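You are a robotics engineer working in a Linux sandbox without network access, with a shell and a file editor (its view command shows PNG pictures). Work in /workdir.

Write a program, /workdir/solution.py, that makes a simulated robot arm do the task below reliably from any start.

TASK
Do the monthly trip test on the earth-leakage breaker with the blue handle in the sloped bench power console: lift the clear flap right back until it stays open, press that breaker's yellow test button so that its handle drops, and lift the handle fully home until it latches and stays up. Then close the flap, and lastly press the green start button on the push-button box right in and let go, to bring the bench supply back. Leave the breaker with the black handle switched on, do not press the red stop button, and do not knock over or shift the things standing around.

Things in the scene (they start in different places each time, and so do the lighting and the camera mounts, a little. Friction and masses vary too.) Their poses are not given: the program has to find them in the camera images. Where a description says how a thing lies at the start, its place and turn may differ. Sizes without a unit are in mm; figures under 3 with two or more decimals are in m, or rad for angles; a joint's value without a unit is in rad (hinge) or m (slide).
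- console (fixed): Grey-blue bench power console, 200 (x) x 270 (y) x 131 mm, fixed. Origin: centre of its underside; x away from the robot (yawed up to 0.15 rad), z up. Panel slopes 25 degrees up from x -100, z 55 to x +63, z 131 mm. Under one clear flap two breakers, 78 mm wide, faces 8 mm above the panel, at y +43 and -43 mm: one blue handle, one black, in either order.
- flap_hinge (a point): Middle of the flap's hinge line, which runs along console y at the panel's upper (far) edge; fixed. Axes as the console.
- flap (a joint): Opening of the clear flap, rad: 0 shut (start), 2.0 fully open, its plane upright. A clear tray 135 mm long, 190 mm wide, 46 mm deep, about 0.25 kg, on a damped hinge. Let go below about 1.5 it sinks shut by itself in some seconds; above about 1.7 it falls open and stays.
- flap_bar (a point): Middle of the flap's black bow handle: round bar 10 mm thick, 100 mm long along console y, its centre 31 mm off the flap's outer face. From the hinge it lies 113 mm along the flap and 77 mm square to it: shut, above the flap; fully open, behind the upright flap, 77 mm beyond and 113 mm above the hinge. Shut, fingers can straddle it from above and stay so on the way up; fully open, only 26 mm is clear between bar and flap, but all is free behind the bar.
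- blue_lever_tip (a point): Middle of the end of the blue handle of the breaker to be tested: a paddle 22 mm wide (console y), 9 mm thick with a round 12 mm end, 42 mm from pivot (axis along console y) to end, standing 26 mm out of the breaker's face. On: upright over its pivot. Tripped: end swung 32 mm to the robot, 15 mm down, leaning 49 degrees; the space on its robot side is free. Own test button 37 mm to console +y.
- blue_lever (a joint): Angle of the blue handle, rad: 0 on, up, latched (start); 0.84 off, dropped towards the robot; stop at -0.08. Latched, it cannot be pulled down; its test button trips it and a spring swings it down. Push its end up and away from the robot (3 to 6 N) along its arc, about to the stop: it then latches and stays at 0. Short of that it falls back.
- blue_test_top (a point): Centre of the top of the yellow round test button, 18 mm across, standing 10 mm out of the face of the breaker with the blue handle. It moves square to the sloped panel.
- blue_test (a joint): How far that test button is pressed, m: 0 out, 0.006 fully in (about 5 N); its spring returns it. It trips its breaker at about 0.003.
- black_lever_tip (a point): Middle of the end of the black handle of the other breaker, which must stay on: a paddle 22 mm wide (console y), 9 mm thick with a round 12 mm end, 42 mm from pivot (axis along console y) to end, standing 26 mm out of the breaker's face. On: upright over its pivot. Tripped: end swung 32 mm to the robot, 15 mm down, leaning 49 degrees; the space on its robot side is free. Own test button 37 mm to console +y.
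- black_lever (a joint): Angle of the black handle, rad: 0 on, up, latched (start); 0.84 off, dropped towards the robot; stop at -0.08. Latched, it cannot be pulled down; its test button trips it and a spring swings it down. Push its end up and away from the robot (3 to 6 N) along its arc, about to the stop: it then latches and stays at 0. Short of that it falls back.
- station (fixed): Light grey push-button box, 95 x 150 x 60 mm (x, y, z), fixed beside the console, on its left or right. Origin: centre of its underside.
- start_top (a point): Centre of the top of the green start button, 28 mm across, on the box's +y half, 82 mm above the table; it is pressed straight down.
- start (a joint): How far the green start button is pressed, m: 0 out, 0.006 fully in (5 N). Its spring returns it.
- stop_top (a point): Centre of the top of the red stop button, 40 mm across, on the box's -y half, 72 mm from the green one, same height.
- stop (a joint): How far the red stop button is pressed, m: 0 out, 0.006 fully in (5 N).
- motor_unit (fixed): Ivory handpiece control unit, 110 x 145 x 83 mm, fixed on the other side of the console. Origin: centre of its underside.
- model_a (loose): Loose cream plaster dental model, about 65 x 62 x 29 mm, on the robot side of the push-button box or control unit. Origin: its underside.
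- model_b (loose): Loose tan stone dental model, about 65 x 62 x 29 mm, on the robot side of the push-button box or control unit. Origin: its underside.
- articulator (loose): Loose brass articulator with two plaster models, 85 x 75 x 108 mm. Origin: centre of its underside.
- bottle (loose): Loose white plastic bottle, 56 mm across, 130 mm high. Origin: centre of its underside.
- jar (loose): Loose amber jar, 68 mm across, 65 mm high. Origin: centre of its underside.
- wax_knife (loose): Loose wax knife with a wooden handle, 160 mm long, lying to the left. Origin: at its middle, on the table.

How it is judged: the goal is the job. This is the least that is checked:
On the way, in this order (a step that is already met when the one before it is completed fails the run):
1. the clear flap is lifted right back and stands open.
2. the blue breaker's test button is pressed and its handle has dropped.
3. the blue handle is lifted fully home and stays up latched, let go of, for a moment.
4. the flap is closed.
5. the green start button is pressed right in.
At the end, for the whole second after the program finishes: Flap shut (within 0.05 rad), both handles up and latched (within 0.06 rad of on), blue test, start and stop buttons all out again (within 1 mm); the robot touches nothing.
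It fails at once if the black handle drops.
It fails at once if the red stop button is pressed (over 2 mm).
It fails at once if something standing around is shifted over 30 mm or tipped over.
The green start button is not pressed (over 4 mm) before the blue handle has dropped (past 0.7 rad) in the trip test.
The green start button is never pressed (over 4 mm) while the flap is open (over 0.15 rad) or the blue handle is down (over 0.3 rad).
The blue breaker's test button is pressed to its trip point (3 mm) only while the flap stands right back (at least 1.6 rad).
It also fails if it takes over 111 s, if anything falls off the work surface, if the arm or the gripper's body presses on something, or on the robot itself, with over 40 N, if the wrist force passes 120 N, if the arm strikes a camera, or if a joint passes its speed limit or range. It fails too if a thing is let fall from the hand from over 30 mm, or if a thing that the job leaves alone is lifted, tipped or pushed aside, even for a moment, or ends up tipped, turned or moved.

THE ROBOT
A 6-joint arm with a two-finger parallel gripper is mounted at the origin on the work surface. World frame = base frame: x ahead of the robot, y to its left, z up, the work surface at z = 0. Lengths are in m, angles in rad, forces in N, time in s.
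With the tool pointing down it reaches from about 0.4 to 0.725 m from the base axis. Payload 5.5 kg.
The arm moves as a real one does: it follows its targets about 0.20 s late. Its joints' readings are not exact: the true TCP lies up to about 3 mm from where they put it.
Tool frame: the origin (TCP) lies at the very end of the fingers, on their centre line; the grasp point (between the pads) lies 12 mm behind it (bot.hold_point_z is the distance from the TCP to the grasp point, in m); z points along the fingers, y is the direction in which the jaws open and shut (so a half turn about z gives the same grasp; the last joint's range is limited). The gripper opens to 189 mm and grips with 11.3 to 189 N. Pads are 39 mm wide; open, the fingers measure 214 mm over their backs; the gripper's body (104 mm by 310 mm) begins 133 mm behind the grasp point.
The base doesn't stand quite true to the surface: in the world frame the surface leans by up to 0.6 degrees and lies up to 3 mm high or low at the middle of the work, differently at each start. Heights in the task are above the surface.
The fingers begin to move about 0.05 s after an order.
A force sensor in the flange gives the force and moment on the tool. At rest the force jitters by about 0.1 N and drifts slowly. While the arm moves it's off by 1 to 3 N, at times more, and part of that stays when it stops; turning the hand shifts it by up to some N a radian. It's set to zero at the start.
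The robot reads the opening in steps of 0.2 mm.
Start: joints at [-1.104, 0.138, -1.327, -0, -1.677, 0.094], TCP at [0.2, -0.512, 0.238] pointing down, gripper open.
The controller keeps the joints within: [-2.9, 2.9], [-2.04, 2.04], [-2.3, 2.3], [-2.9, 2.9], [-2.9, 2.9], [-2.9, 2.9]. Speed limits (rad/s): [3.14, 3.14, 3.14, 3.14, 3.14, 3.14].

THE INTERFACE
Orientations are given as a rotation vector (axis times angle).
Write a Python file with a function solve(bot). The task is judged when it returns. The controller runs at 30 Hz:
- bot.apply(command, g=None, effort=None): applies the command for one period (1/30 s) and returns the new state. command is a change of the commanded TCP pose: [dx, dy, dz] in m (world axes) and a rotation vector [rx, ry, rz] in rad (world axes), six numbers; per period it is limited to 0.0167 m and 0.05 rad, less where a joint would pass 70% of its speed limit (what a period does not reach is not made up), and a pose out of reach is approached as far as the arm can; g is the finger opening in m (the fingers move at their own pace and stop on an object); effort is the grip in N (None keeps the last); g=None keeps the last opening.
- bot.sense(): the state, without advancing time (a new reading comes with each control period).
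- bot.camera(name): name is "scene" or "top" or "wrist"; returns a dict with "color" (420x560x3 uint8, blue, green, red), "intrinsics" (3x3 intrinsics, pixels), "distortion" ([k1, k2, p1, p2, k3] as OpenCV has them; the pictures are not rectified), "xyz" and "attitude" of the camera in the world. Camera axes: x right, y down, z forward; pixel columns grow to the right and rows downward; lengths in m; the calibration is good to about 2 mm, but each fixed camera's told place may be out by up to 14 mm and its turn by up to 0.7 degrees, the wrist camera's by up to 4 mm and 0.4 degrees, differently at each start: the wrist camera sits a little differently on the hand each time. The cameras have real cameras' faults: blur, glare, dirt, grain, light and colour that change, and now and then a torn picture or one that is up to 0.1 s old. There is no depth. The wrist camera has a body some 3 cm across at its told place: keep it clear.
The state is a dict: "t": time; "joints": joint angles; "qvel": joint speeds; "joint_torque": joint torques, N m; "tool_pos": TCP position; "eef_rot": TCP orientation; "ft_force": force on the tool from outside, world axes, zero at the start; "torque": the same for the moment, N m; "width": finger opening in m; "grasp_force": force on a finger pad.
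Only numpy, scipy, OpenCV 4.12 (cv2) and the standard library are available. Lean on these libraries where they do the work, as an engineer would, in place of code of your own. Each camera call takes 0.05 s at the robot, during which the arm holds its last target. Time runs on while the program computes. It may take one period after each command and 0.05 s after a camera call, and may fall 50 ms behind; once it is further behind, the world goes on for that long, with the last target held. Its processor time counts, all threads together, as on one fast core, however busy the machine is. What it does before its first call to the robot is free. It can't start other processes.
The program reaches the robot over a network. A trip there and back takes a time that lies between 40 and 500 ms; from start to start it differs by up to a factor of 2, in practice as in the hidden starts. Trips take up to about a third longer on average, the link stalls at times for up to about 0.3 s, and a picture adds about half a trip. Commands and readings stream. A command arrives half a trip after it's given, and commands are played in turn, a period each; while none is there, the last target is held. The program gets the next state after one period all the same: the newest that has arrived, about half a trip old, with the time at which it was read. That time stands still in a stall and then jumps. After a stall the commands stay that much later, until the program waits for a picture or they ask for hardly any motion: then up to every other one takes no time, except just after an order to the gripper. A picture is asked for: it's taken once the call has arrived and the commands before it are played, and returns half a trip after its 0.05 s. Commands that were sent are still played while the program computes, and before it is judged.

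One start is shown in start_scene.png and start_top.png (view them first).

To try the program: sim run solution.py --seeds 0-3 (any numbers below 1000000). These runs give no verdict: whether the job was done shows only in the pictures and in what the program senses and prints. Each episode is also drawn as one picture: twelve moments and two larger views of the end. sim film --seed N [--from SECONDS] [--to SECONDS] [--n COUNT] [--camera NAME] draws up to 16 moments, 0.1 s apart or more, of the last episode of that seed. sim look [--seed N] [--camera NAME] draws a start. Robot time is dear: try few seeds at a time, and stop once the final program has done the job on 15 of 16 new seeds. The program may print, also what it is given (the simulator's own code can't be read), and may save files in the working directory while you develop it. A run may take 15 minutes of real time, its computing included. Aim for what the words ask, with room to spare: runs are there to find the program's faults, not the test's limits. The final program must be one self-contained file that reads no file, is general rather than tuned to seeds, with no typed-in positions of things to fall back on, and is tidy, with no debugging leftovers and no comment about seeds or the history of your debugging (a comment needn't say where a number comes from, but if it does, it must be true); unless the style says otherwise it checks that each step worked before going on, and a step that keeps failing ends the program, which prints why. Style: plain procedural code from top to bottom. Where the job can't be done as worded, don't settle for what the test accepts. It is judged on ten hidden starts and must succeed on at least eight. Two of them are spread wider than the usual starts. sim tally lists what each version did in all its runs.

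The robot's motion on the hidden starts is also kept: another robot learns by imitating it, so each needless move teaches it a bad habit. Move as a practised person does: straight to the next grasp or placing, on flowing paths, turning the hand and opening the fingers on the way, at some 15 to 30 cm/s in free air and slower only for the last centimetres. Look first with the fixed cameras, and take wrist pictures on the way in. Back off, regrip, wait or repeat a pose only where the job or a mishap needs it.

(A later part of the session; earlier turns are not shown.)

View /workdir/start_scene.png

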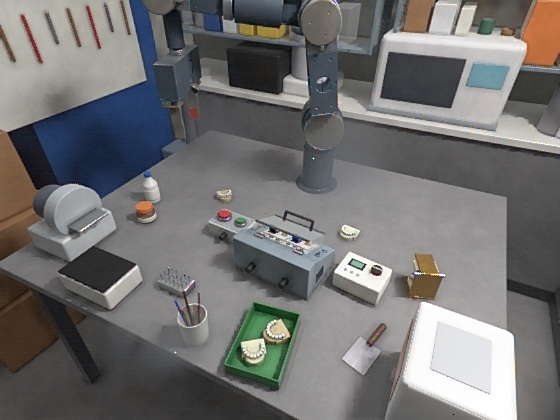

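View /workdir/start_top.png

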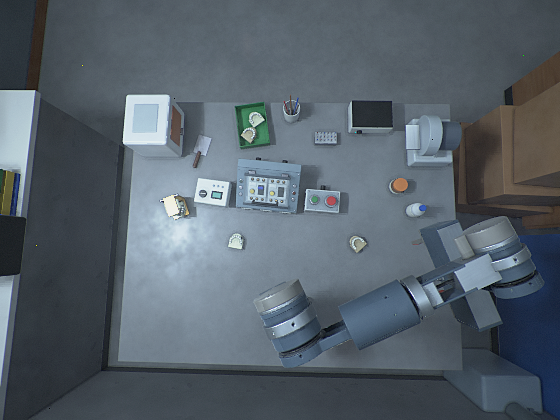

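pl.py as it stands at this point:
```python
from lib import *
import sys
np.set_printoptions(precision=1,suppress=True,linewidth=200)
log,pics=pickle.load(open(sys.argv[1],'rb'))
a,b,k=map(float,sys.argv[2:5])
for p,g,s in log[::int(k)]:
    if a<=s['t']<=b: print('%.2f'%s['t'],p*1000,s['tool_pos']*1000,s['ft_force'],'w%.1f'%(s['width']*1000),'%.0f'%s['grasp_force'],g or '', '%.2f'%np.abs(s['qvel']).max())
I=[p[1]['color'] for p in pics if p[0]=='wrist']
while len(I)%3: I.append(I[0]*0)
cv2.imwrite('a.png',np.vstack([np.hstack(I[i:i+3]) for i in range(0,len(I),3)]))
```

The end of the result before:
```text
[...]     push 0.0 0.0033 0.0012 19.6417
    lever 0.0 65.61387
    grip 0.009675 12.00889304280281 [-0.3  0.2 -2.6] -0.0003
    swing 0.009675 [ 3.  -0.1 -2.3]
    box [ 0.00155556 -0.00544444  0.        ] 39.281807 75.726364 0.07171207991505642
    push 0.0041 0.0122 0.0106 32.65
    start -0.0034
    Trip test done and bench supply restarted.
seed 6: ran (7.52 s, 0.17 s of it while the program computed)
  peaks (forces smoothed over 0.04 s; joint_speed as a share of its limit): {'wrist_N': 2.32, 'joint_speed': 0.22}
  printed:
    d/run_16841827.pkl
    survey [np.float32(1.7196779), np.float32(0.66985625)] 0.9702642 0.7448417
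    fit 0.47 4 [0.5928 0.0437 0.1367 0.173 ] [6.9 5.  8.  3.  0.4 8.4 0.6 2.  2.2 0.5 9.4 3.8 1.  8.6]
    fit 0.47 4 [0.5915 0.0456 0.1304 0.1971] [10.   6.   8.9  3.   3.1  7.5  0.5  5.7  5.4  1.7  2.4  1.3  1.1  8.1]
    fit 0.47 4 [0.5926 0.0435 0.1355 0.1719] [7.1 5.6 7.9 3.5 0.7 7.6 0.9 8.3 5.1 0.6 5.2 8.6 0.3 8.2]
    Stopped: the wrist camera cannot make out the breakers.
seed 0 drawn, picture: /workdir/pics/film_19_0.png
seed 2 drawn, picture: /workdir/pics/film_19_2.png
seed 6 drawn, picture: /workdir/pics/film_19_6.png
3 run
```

```bash
cd /workdir; python3 pl.py d/run_16841827.pkl 0 0 1; cp a.png b.png; python3 pl.py d/run_16841749.pkl 4 28 4
```

View /workdir/b.png

View /workdir/pics/film_19_0.png

```text
4.44 [513.7 -43.5 236.5] [514.4 -43.6 238.4] [ 0.2 -0.6  0.5] w170.1 0  0.00
4.56 [509.3 -43.7 226.8] [514.4 -43.6 238.4] [ 0.1 -0.6  0.8] w170.1 0  0.00
4.67 [501.1 -44.1 209. ] [514.6 -43.6 238.5] [-0.2 -0.8  0.9] w170.1 0  0.01
4.73 [492.4 -44.6 189.5] [515.4 -43.6 238.5] [ 0.2 -0.5  0.3] w170.1 0  0.05
4.97 [486.7 -44.9 169.9] [512.3 -45.5 229.6] [-1.1 -1.4 -1.2] w112.9 0  0.39
5.10 [485.2 -45.  153.4] [509.2 -45.  223.6] [ 1.8 -0.8  0.7] w75.6 0  0.32
5.22 [485.2 -45.  142.6] [504.6 -45.2 213.8] [ 1.1 -0.4  1. ] w40.1 0  0.64
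5.37 [485.2 -45.  136.2] [497.2 -45.7 197. ] [-0.8  0.5  0.2] w32.4 0  0.71
5.47 [485.2 -45.  134.3] [492.6 -45.9 183.3] [-1.4 -1.3  0.3] w31.9 0  0.59
5.63 [485.2 -45.  134.3] [488.7 -46.1 162.1] [-1.1 -0.4 -0.2] w31.9 0  0.30
5.78 [485.2 -45.  134.3] [487.1 -45.6 148.3] [-0.2 -0.8  0.4] w31.9 0  0.18
5.89 [485.2 -45.  134.3] [486.1 -45.4 140.8] [-0.1 -0.7 -0.2] w31.9 0  0.10
6.03 [485.2 -45.  134.3] [485.6 -45.3 136.6] [-0.4 -0.   0.4] w31.9 0  0.03
6.16 [485.2 -45.  134.3] [485.4 -45.3 135.4] [ 0.1 -0.1  0.6] w13.5 0  0.01
6.30 [485.2 -45.  134.3] [486.  -45.2 135.5] [-2.1 -0.5  3.9] w9.7 12  0.00
6.44 [486.  -44.8 137.2] [486.  -45.2 135.4] [ 0.1 -0.3 10. ] w9.7 12  0.00
6.53 [489.6 -44.  149.9] [486.  -45.2 135.4] [ 0.3 -0.4  9.9] w9.7 12  0.00
6.70 [496.2 -42.4 169.1] [486.  -45.2 135.4] [ 0.2 -0.5  9.9] w9.7 12  0.00
6.82 [505.6 -40.2 188. ] [485.9 -45.2 135.4] [ 6.  -0.6  6. ] w9.7 12  0.02
6.97 [517.6 -37.3 205.3] [487.7 -44.9 144.5] [ 8.8  7.  -7. ] w9.7 12  0.25
7.09 [532.  -33.9 220.6] [491.7 -43.9 158.9] [-1.2 -8.2 -2.8] w9.7 12  0.35
7.23 [548.4 -30.1 233.4] [499.1 -42.2 177.5] [-12.2 -14.1   3.7] w9.9 12  0.42
7.37 [566.5 -25.8 243.5] [509.3 -39.8 194.9] [-18.4 -11.2   9.8] w9.9 12  0.45
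7.50 [586.  -21.2 250.5] [523.6 -36.3 211.3] [-10.8  -9.5   7.9] w9.9 12  0.47
7.63 [606.3 -16.4 253.9] [540.3 -32.3 225.2] [-4.5 -7.4  2.6] w9.9 12  0.48
7.73 [626.9 -11.5 253.6] [553.4 -29.1 233.8] [-3.2 -5.9  2.2] w9.9 12  0.48
7.88 [647.2  -6.7 249.8] [571.9 -24.6 242.8] [-3.7 -6.3  1.5] w9.9 12  0.54
8.04 [666.5  -2.2 243. ] [595.9 -18.9 249.6] [-2.9 -3.   2. ] w9.9 12  0.76
8.17 [680.1   1.  236.2] [615.  -14.4 251.2] [-1.7 -4.1  1.7] w9.7 12  0.89
8.26 [684.3   2.  233.8] [629.1 -11.  250.4] [-1.6 -2.3  1.1] w9.7 12  0.94
8.42 [684.4   2.1 233.7] [652.8  -5.4 245.1] [ 0.6 -2.5  1.2] w9.7 12  0.91
8.57 [684.4   2.1 233.7] [671.2  -1.  237.3] [ 1.8 -2.1 -0.3] w9.7 12  0.60
8.66 [684.4   2.1 233.7] [676.7   0.3 234.2] [ 1.7 -1.5 -0.6] w9.7 12  0.37
8.83 [684.4   2.1 233.7] [680.6   1.2 232.1] [ -5.9  -2.2 -11.3] w9.9 12  0.11
8.92 [684.4   2.1 233.7] [681.1   1.3 231.8] [ -6.9  -3.6 -14. ] w9.9 12  0.05
9.11 [684.4   2.1 233.7] [681.6   1.4 231.6] [ -7.4  -3.9 -14.8] w9.9 12 0.022 0.01
9.23 [684.4   2.1 233.8] [681.7   1.4 231.5] [ -7.4  -4.3 -14.8] w9.9 12  0.00
9.37 [684.4   2.1 236.9] [682.8   1.8 232.9] [ 1.8  0.4 -1.3] w18.9 1  0.03
9.44 [684.4   2.1 250.4] [683.4   1.9 233.8] [-0.2 -0.8  0.3] w21.4 0  0.02
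9.62 [684.4   2.1 271.1] [684.3   1.9 234.5] [-0.9 -0.7 -0.2] w22.1 0  0.01
9.77 [680.4   1.1 289.9] [685.2   2.1 236.9] [-0.2 -0.6 -1.6] w22.1 0  0.12
9.88 [660.9  -3.5 298.9] [684.9   2.1 244.7] [-0.2 -0.5 -1. ] w22.1 0  0.24
10.04 [628.9 -11.1 300. ] [684.9   2.  260.3] [ 0.   0.1 -0.7] w22.1 0  0.38
10.16 [596.6 -18.8 298.6] [683.5   1.9 275.1] [-0.3 -0.2  6.2] w22.1 0  0.21
10.31 [573.9 -25.2 287.7] [672.8  -0.3 292.2] [2.8 0.2 1.2] w2.0 0  0.70
10.38 [562.7 -30.  265.5] [663.2  -3.8 297.9] [1.7 0.1 1.5] w0.5 0  1.06
10.57 [554.3 -34.4 240.6] [621.8 -14.8 305.3] [-0.1  0.1  0.6] w0.5 0  1.29
10.67 [546.  -38.8 215.7] [602.3 -19.8 303.4] [-1.1 -0.2  1.4] w0.5 0  1.19
10.84 [537.6 -43.2 190.7] [576.2 -27.7 285.5] [-1.7 -1.5  1.4] w0.5 0  0.99
10.95 [529.4 -47.6 166. ] [566.3 -31.6 267.7] [-0.2 -0.9  1.1] w0.5 0  0.90
11.07 [524.2 -50.6 145.4] [557.2 -35.8 245.2] [ 0.1 -0.3  1.9] w0.5 0  0.84
11.24 [525.2 -50.9 133. ] [546.3 -41.3 214.2] [-0.6 -0.8  0.9] w0.5 0  0.79
11.37 [528.9 -50.1 124.4] [538.5 -45.4 190.9] [-1.1 -1.5 -0. ] w0.5 0  0.73
11.49 [532.5 -49.2 116.6] [531.8 -48.9 169. ] [-1.4 -1.2 -1.1] w0.5 0  0.58
11.63 [534.4 -48.8 112.3] [528.3 -51.1 149.7] [-1.5 -0.6 -1.1] w0.5 0  0.30
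11.76 [534.7 -48.7 111.7] [529.1 -50.8 137.4] [-0.1 -0.  -0.3] w0.5 0  0.23
11.91 [535.  -48.6 111.1] [531.9 -50.2 126.6] [-0.2 -0.5  0.7] w0.5 0  0.17
12.03 [535.1 -48.6 110.9] [533.3 -50.3 119.2] [ 0.1 -0.8 -0.5] w0.5 0  0.10
12.17 [535.5 -48.5 109.8] [534.3 -50.3 114.5] [-0.2  0.  -0.4] w0.5 0  0.04
12.29 [536.4 -48.3 108. ] [534.7 -50.3 112.6] [-0.1 -0.7  0.2] w0.5 0  0.02
12.41 [537.2 -48.1 106.2] [535.  -49.9 111.8] [-0.5 -0.6  0.7] w0.5 0  0.01
12.57 [537.7 -48.  105.2] [535.6 -49.2 110.4] [-0.3 -0.6  0.4] w0.5 0  0.03
12.71 [538.5 -47.8 103.4] [536.3 -48.7 108.8] [-0.5 -1.   1.1] w0.5 0  0.03
12.82 [539.1 -47.7 101.9] [536.8 -48.4 107.5] [-0.9 -0.5  0.9] w0.5 0  0.03
12.96 [539.4 -47.6 101.3] [537.5 -48.2 106. ] [-0.1 -0.7  0.7] w0.5 0  0.03
13.10 [539.9 -47.5 100.3] [538.3 -48.  104.3] [-2.4 -0.5  3.8] w0.5 2  0.03
13.21 [540.  -47.5 100. ] [538.8 -47.9 103.2] [-2.2 -0.7  2.7] w0.5 1  0.02
13.37 [540.1 -47.4  99.8] [539.4 -47.8 101.9] [-1.5 -0.5  2.2] w0.5 1  0.02
13.47 [540.2 -47.4  99.6] [539.7 -47.7 101.3] [-2.5 -0.5  3.6] w0.5 2  0.01
13.57 [540.3 -47.4  99.3] [539.9 -47.6 100.9] [-2.9 -0.4  3.8] w0.5 2  0.01
13.72 [540.4 -47.4  99.1] [540.1 -47.6 100.5] [-2.5 -0.1  3.7] w0.5 2  0.01
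13.91 [540.5 -47.3  98.8] [540.2 -47.6 100.1] [-4.2 -0.1  6.8] w0.5 4  0.00
14.04 [540.6 -47.3  98.6] [540.3 -47.5 100. ] [-6.6  0.  10.1] w0.5 6  0.00
14.11 [540.5 -47.3  98.9] [540.3 -47.5  99.9] [-7.5 -0.  11.8] w0.5 7  0.00
14.29 [538.5 -47.8 103.4] [540.4 -47.5  99.8] [-11.1  -0.2  16.2] w0.5 10  0.00
14.43 [533.8 -48.9 113.7] [540.5 -47.5  99.7] [-12.9  -0.1  19.3] w0.5 11  0.00
14.54 [528.3 -51.5 125. ] [540.5 -47.5  99.7] [-13.3  -0.   19.4] w0.5 11  0.00
14.68 [522.5 -61.7 131.8] [539.9 -47.4 100.6] [ 0.1 -4.2  3.4] w0.5 2  0.05
14.80 [516.4 -80.1 133.7] [535.9 -46.6 103.6] [ 0.9 -1.   2.2] w0.5 1  0.19
14.97 [511.7 -95.9 134.3] [527.8 -48.9 114.4] [-1.2  0.6  0.8] w0.5 0  0.22
15.11 [ 510.  -101.5  134.5] [523.9 -58.2 125.9] [-1.1  1.1  0.5] w0.5 0  0.23
15.22 [ 509.9 -101.8  134.6] [520.1 -71.2 132.7] [0.5 0.3 1.7] w0.5 0  0.30
15.37 [ 509.9 -101.8  134.6] [514.8 -87.9 134.9] [-0.5 -0.6  1.1] w0.5 0  0.23
15.47 [ 509.9 -101.8  134.6] [512.  -96.2 135.1] [-1.2 -1.5  1.6] w0.5 0  0.13
16.05 [ 509.9 -101.8  133.8] [ 509.9 -101.9  135. ] [-0.6  0.1  0.5] w0.5 0  0.00
16.18 [ 510.5 -101.7  129.2] [ 509.9 -101.9  135. ] [-0.6  0.2  0.5] w0.5 0  0.00
16.30 [ 511.4 -101.5  120.6] [ 509.9 -102.   135. ] [-0.3  0.   0.6] w0.5 0  0.00
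16.42 [ 512.4 -101.2  111.4] [ 509.8 -101.9  134.7] [-0.2  0.   0.6] w0.5 0  0.01
16.57 [ 514.  -100.9  103.4] [ 512.2 -102.8  134.1] [ 0.7 -0.8  3.5] w0.5 0  0.12
16.72 [ 517.2 -100.1   99.9] [ 513.4 -102.9  125.6] [-0.7 -1.1  0.6] w0.5 0  0.14
16.79 [521.6 -99.1  99.6] [ 513.1 -103.   119.6] [-0.6 -1.   0.1] w0.5 0  0.15
16.98 [526.1 -98.   99.7] [ 514.2 -102.2  106.8] [-0.4 -0.7 -1.2] w0.5 0  0.11
17.11 [529.9 -97.1 101.1] [ 516.  -101.2  102.6] [-0.5 -0.2  0.1] w0.5 0  0.05
17.19 [533.1 -96.3 104.1] [ 517.  -100.5  101. ] [-0.7 -0.9  0.7] w0.5 0  0.05
17.33 [536.6 -95.5 107.1] [517.7 -98.3  96.8] [-0.7 -0.1  1. ] w0.5 0  0.08
17.50 [540.4 -94.6 109.6] [522.8 -96.3  96.8] [-0.1 -1.  -0.4] w0.5 0  0.09
17.64 [544.6 -93.6 111.3] [527.9 -95.1  99.5] [-9.  -2.7  3.5] w0.5 3  0.08
17.74 [547.9 -92.9 112.3] [531.5 -94.6 101.7] [-9.8 -0.6  3.1] w0.5 4  0.08
17.88 [549.1 -92.6 112.6] [535.4 -93.8 104.5] [-8.4 -0.3  2.3] w0.5 3  0.08
18.04 [549.2 -92.5 112.6] [540.2 -92.7 107.5] [-7.  -1.4  0.9] w0.5 3  0.09
18.18 [549.5 -92.5 112.6] [544.3 -91.8 109.2] [-4.6  0.1 -2.9] w0.5 2  0.07
18.30 [549.8 -92.4 112.6] [546.5 -91.7 110.5] [-4.9  1.3 -3.2] w0.5 2  0.06
18.39 [550.  -92.4 112.6] [548.2 -92.1 111.8] [-3.7  0.4 -2.1] w0.5 1  0.04
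18.55 [550.3 -92.3 112.6] [548.8 -92.2 112.3] [-6.4  1.2 -4.6] w0.5 2  0.01
18.72 [550.5 -92.2 112.6] [549.2 -92.1 112.3] [-6.1  0.8 -4.2] w0.5 2  0.01
18.85 [550.8 -92.2 112.6] [549.5 -92.  112.4] [-6.   0.8 -3.7] w0.5 2  0.01
18.97 [551.1 -92.1 112.6] [549.7 -92.  112.4] [-6.2  1.1 -3.5] w0.5 2  0.01
18.97 [551.3 -92.1 112.6] [549.7 -92.  112.4] [-6.2  1.1 -3.5] w0.5 2  0.01
19.24 [551.6 -92.  112.6] [550.  -91.9 112.3] [-8.6  0.6 -1.8] w0.5 4  0.00
19.36 [551.8 -91.9 112.6] [550.1 -91.9 112.3] [-10.4   0.8  -1. ] w0.5 5  0.00
19.51 [552.1 -91.9 112.6] [550.1 -91.9 112.3] [-13.3   0.5   1.6] w0.5 6  0.00
19.64 [552.3 -91.8 112.6] [550.2 -91.9 112.2] [-16.    0.3   3.3] w0.5 7  0.01
19.77 [551.7 -92.  112.6] [550.2 -91.9 112.2] [-17.8   0.    5.3] w0.5 9  0.00
19.92 [547.2 -93.  112.9] [550.3 -91.9 112.2] [-20.5  -0.4   7.1] w0.5 10  0.01
20.05 [539.9 -94.8 118.4] [550.3 -91.9 112.1] [-21.7  -0.6   8.3] w0.5 11  0.00
20.18 [534.  -96.1 134. ] [550.3 -91.9 112.1] [-20.7  -0.6   8. ] w0.5 10  0.00
20.32 [530.5 -97.  148.2] [550.2 -92.1 114.3] [-8.5 -0.8 -8.1] w0.5 4  0.08
20.45 [529.5 -97.2 152.4] [547.5 -93.8 120.2] [-2.8 -1.1 -4.2] w0.5 2  0.16
20.58 [529.4 -97.2 152.5] [539.3 -95.4 128.9] [ 0.3 -0.4 -0.5] w0.5 0  0.25
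20.70 [529.4 -97.2 152.5] [531.3 -96.  136.5] [-0.8  0.4 -0.5] w0.5 0  0.20
21.23 [529.4 -97.2 152.6] [529.2 -97.9 152.5] [-0.7  0.1 -0.1] w0.5 0  0.00
21.38 [530.8 -95.  157. ] [529.3 -97.7 152.8] [-0.2  0.2 -0.2] w0.5 0  0.02
21.48 [536.5 -85.6 176. ] [529.4 -97.5 152.9] [-0.3 -0.3 -0.2] w0.5 0  0.00
21.62 [545.4 -71.2 205. ] [529.5 -97.4 153.8] [-0.4 -0.4 -0.3] w0.5 0  0.03
21.74 [554.5 -56.3 234.9] [530.8 -95.7 157.8] [-1.7 -2.1 -1. ] w0.5 0  0.15
21.89 [563.7 -41.4 264.7] [535.2 -87.9 172.2] [-0.2 -2.8 -1.1] w0.5 0  0.47
22.02 [577.2 -27.8 289.5] [542.1 -76.9 194. ] [ 0.3 -2.4 -0.2] w0.5 0  0.68
22.12 [602.8 -17.5 300.1] [549.  -65.7 216.5] [-0.3 -1.2  0.5] w0.5 0  0.79
22.30 [635.9  -9.4 301.9] [561.1 -46.6 254.9] [-1.  -0.9 -0.1] w0.5 0  0.91
22.44 [667.3  -2.  301.4] [575.  -32.3 282.2] [-3.5 -0.9  1.6] w16.4 0  1.06
22.56 [684.8   2.2 291.7] [593.9 -22.5 296.5] [-1.9 -0.9  1.4] w21.6 0  1.24
22.68 [687.7   2.8 272.4] [620.9 -13.9 303.9] [-0.5  0.4  1.5] w22.1 0  1.46
22.82 [687.8   2.9 253.5] [651.6  -6.  305.6] [ 2.1 -0.   2.4] w22.1 0  1.43
22.96 [687.8   2.9 240.5] [674.5  -0.1 297.4] [1.  1.  0.6] w22.1 0  0.60
23.11 [687.8   2.9 232.3] [683.4   2.3 281.3] [-0.8 -0.9  1.2] w22.1 0  0.20
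23.22 [687.8   2.9 228.8] [688.3   2.6 268.6] [ 1.2 -0.4  1.2] w22.1 0  0.33
23.36 [687.8   2.9 228.5] [688.7   3.  248.8] [ 0.4  0.4 -0.7] w22.1 0  0.29
23.50 [687.8   2.9 228.5] [688.4   2.8 237.4] [-0.6 -0.7  0.2] w22.1 0  0.18
23.63 [687.8   2.9 228.5] [688.    2.8 231.9] [-0.2 -0.3 -0.4] w22.1 0  0.08
23.77 [687.8   2.9 228.5] [687.9   2.8 229.9] [-0.5 -0.5  0.7] w22.1 0  0.03
23.91 [687.8   2.9 228.5] [687.8   2.7 229.3] [-0.1 -0.6  1.2] w13.7 0  0.01
24.04 [687.7   2.8 228.5] [688.1   2.8 229.2] [1.7 0.2 2.5] w9.7 12  0.01
24.16 [685.2   2.3 230.2] [688.2   2.8 229.1] [2.6 1.3 4.2] w9.7 12  0.00
24.31 [674.   -0.4 236.5] [688.2   2.8 229.1] [3.9 1.2 4.7] w9.7 12  0.00
24.43 [655.7  -4.7 244.4] [688.    2.8 229.3] [ 4. -0.  6.] w9.7 12  0.02
24.55 [635.7  -9.5 249.6] [686.8   2.5 230.1] [ 7.8 -3.5  5.8] w9.7 12  0.22
24.70 [615.1 -14.3 251.2] [679.2   0.6 235. ] [6.  2.3 3.5] w9.7 12  0.63
24.83 [594.6 -19.2 249.4] [664.8  -2.9 242.5] [3.7 5.  3.5] w9.7 12  0.84
24.91 [574.5 -23.9 244.3] [654.9  -5.3 246.5] [2.8 4.9 4. ] w9.7 12  0.90
25.06 [555.6 -28.4 235.9] [633.  -10.5 252. ] [0.7 4.4 3.4] w9.7 12  0.94
25.21 [538.1 -32.5 224.6] [609.7 -16.1 252.8] [0.3 3.9 2.6] w9.7 12  0.84
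25.37 [522.5 -36.2 210.7] [586.7 -21.6 249.2] [-2.   2.7  1.7] w9.7 12  0.51
25.49 [509.3 -39.3 194.5] [572.4 -24.9 244.4] [-1.2  2.8  3.1] w9.7 12  0.45
25.63 [498.6 -41.8 176.3] [554.3 -29.2 235.7] [-0.7  3.7  2.1] w9.7 12  0.47
25.75 [491.  -43.6 157.4] [539.6 -32.7 226. ] [-0.4  2.8  2.3] w9.7 12  0.47
25.89 [487.2 -44.5 144.6] [523.3 -36.6 211.4] [-0.5  3.   0.7] w9.7 12  0.47
26.03 [486.4 -44.7 141.5] [509.4 -40.  194.2] [-2.   3.3  1.1] w9.7 12  0.45
26.17 [486.4 -44.7 141.5] [498.9 -42.5 176.2] [-1.6  2.7 -0.2] w9.7 12  0.41
26.28 [486.4 -44.7 141.5] [492.3 -44.  161. ] [-1.6  3.  -2.3] w9.7 12  0.31
26.37 [486.4 -44.7 141.5] [489.5 -44.6 152.6] [ 0.   0.8 -2.6] w9.7 12  0.21
26.57 [486.4 -44.7 141.5] [487.1 -45.  143.8] [ 3.  -0.1 -2.3] w9.7 12  0.04
26.67 [486.4 -44.7 141.5] [486.9 -45.  142.9] [ 3.4  0.4 -1.7] w9.7 12 0.022 0.02
26.83 [486.4 -44.7 141.7] [486.8 -45.1 142.3] [ 4.5  0.6 -1.3] w9.7 12  0.00
26.96 [486.4 -44.7 147. ] [486.5 -45.2 142. ] [-0.7 -1.   0.6] w19.8 0  0.00
27.10 [486.4 -44.7 163.1] [486.5 -45.3 142. ] [-0.4 -0.9  0.7] w21.8 0  0.00
27.24 [486.4 -44.4 184. ] [486.5 -45.3 142. ] [-0.5 -1.   0.5] w22.1 0  0.00
27.35 [486.1 -36.5 200.3] [484.1 -45.1 142.2] [-1.7 -0.  -3.3] w22.1 0  0.14
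27.48 [485.2 -11.2 205.5] [483.8 -44.8 153.5] [ 0.1 -1.1 -1.8] w22.1 0  0.24
27.64 [484.1  22.9 205.1] [485.7 -44.3 176.7] [-0.2 -2.3 -0. ] w22.1 0  0.29
27.77 [482.9  57.6 204.5] [486.3 -36.2 193.5] [-0.5 -2.8  0. ] w38.2 0  0.31
27.89 [481.7  92.2 203.8] [486.3 -18.6 203.4] [-0.4 -2.8  1.9] w58.3 0  0.53
```

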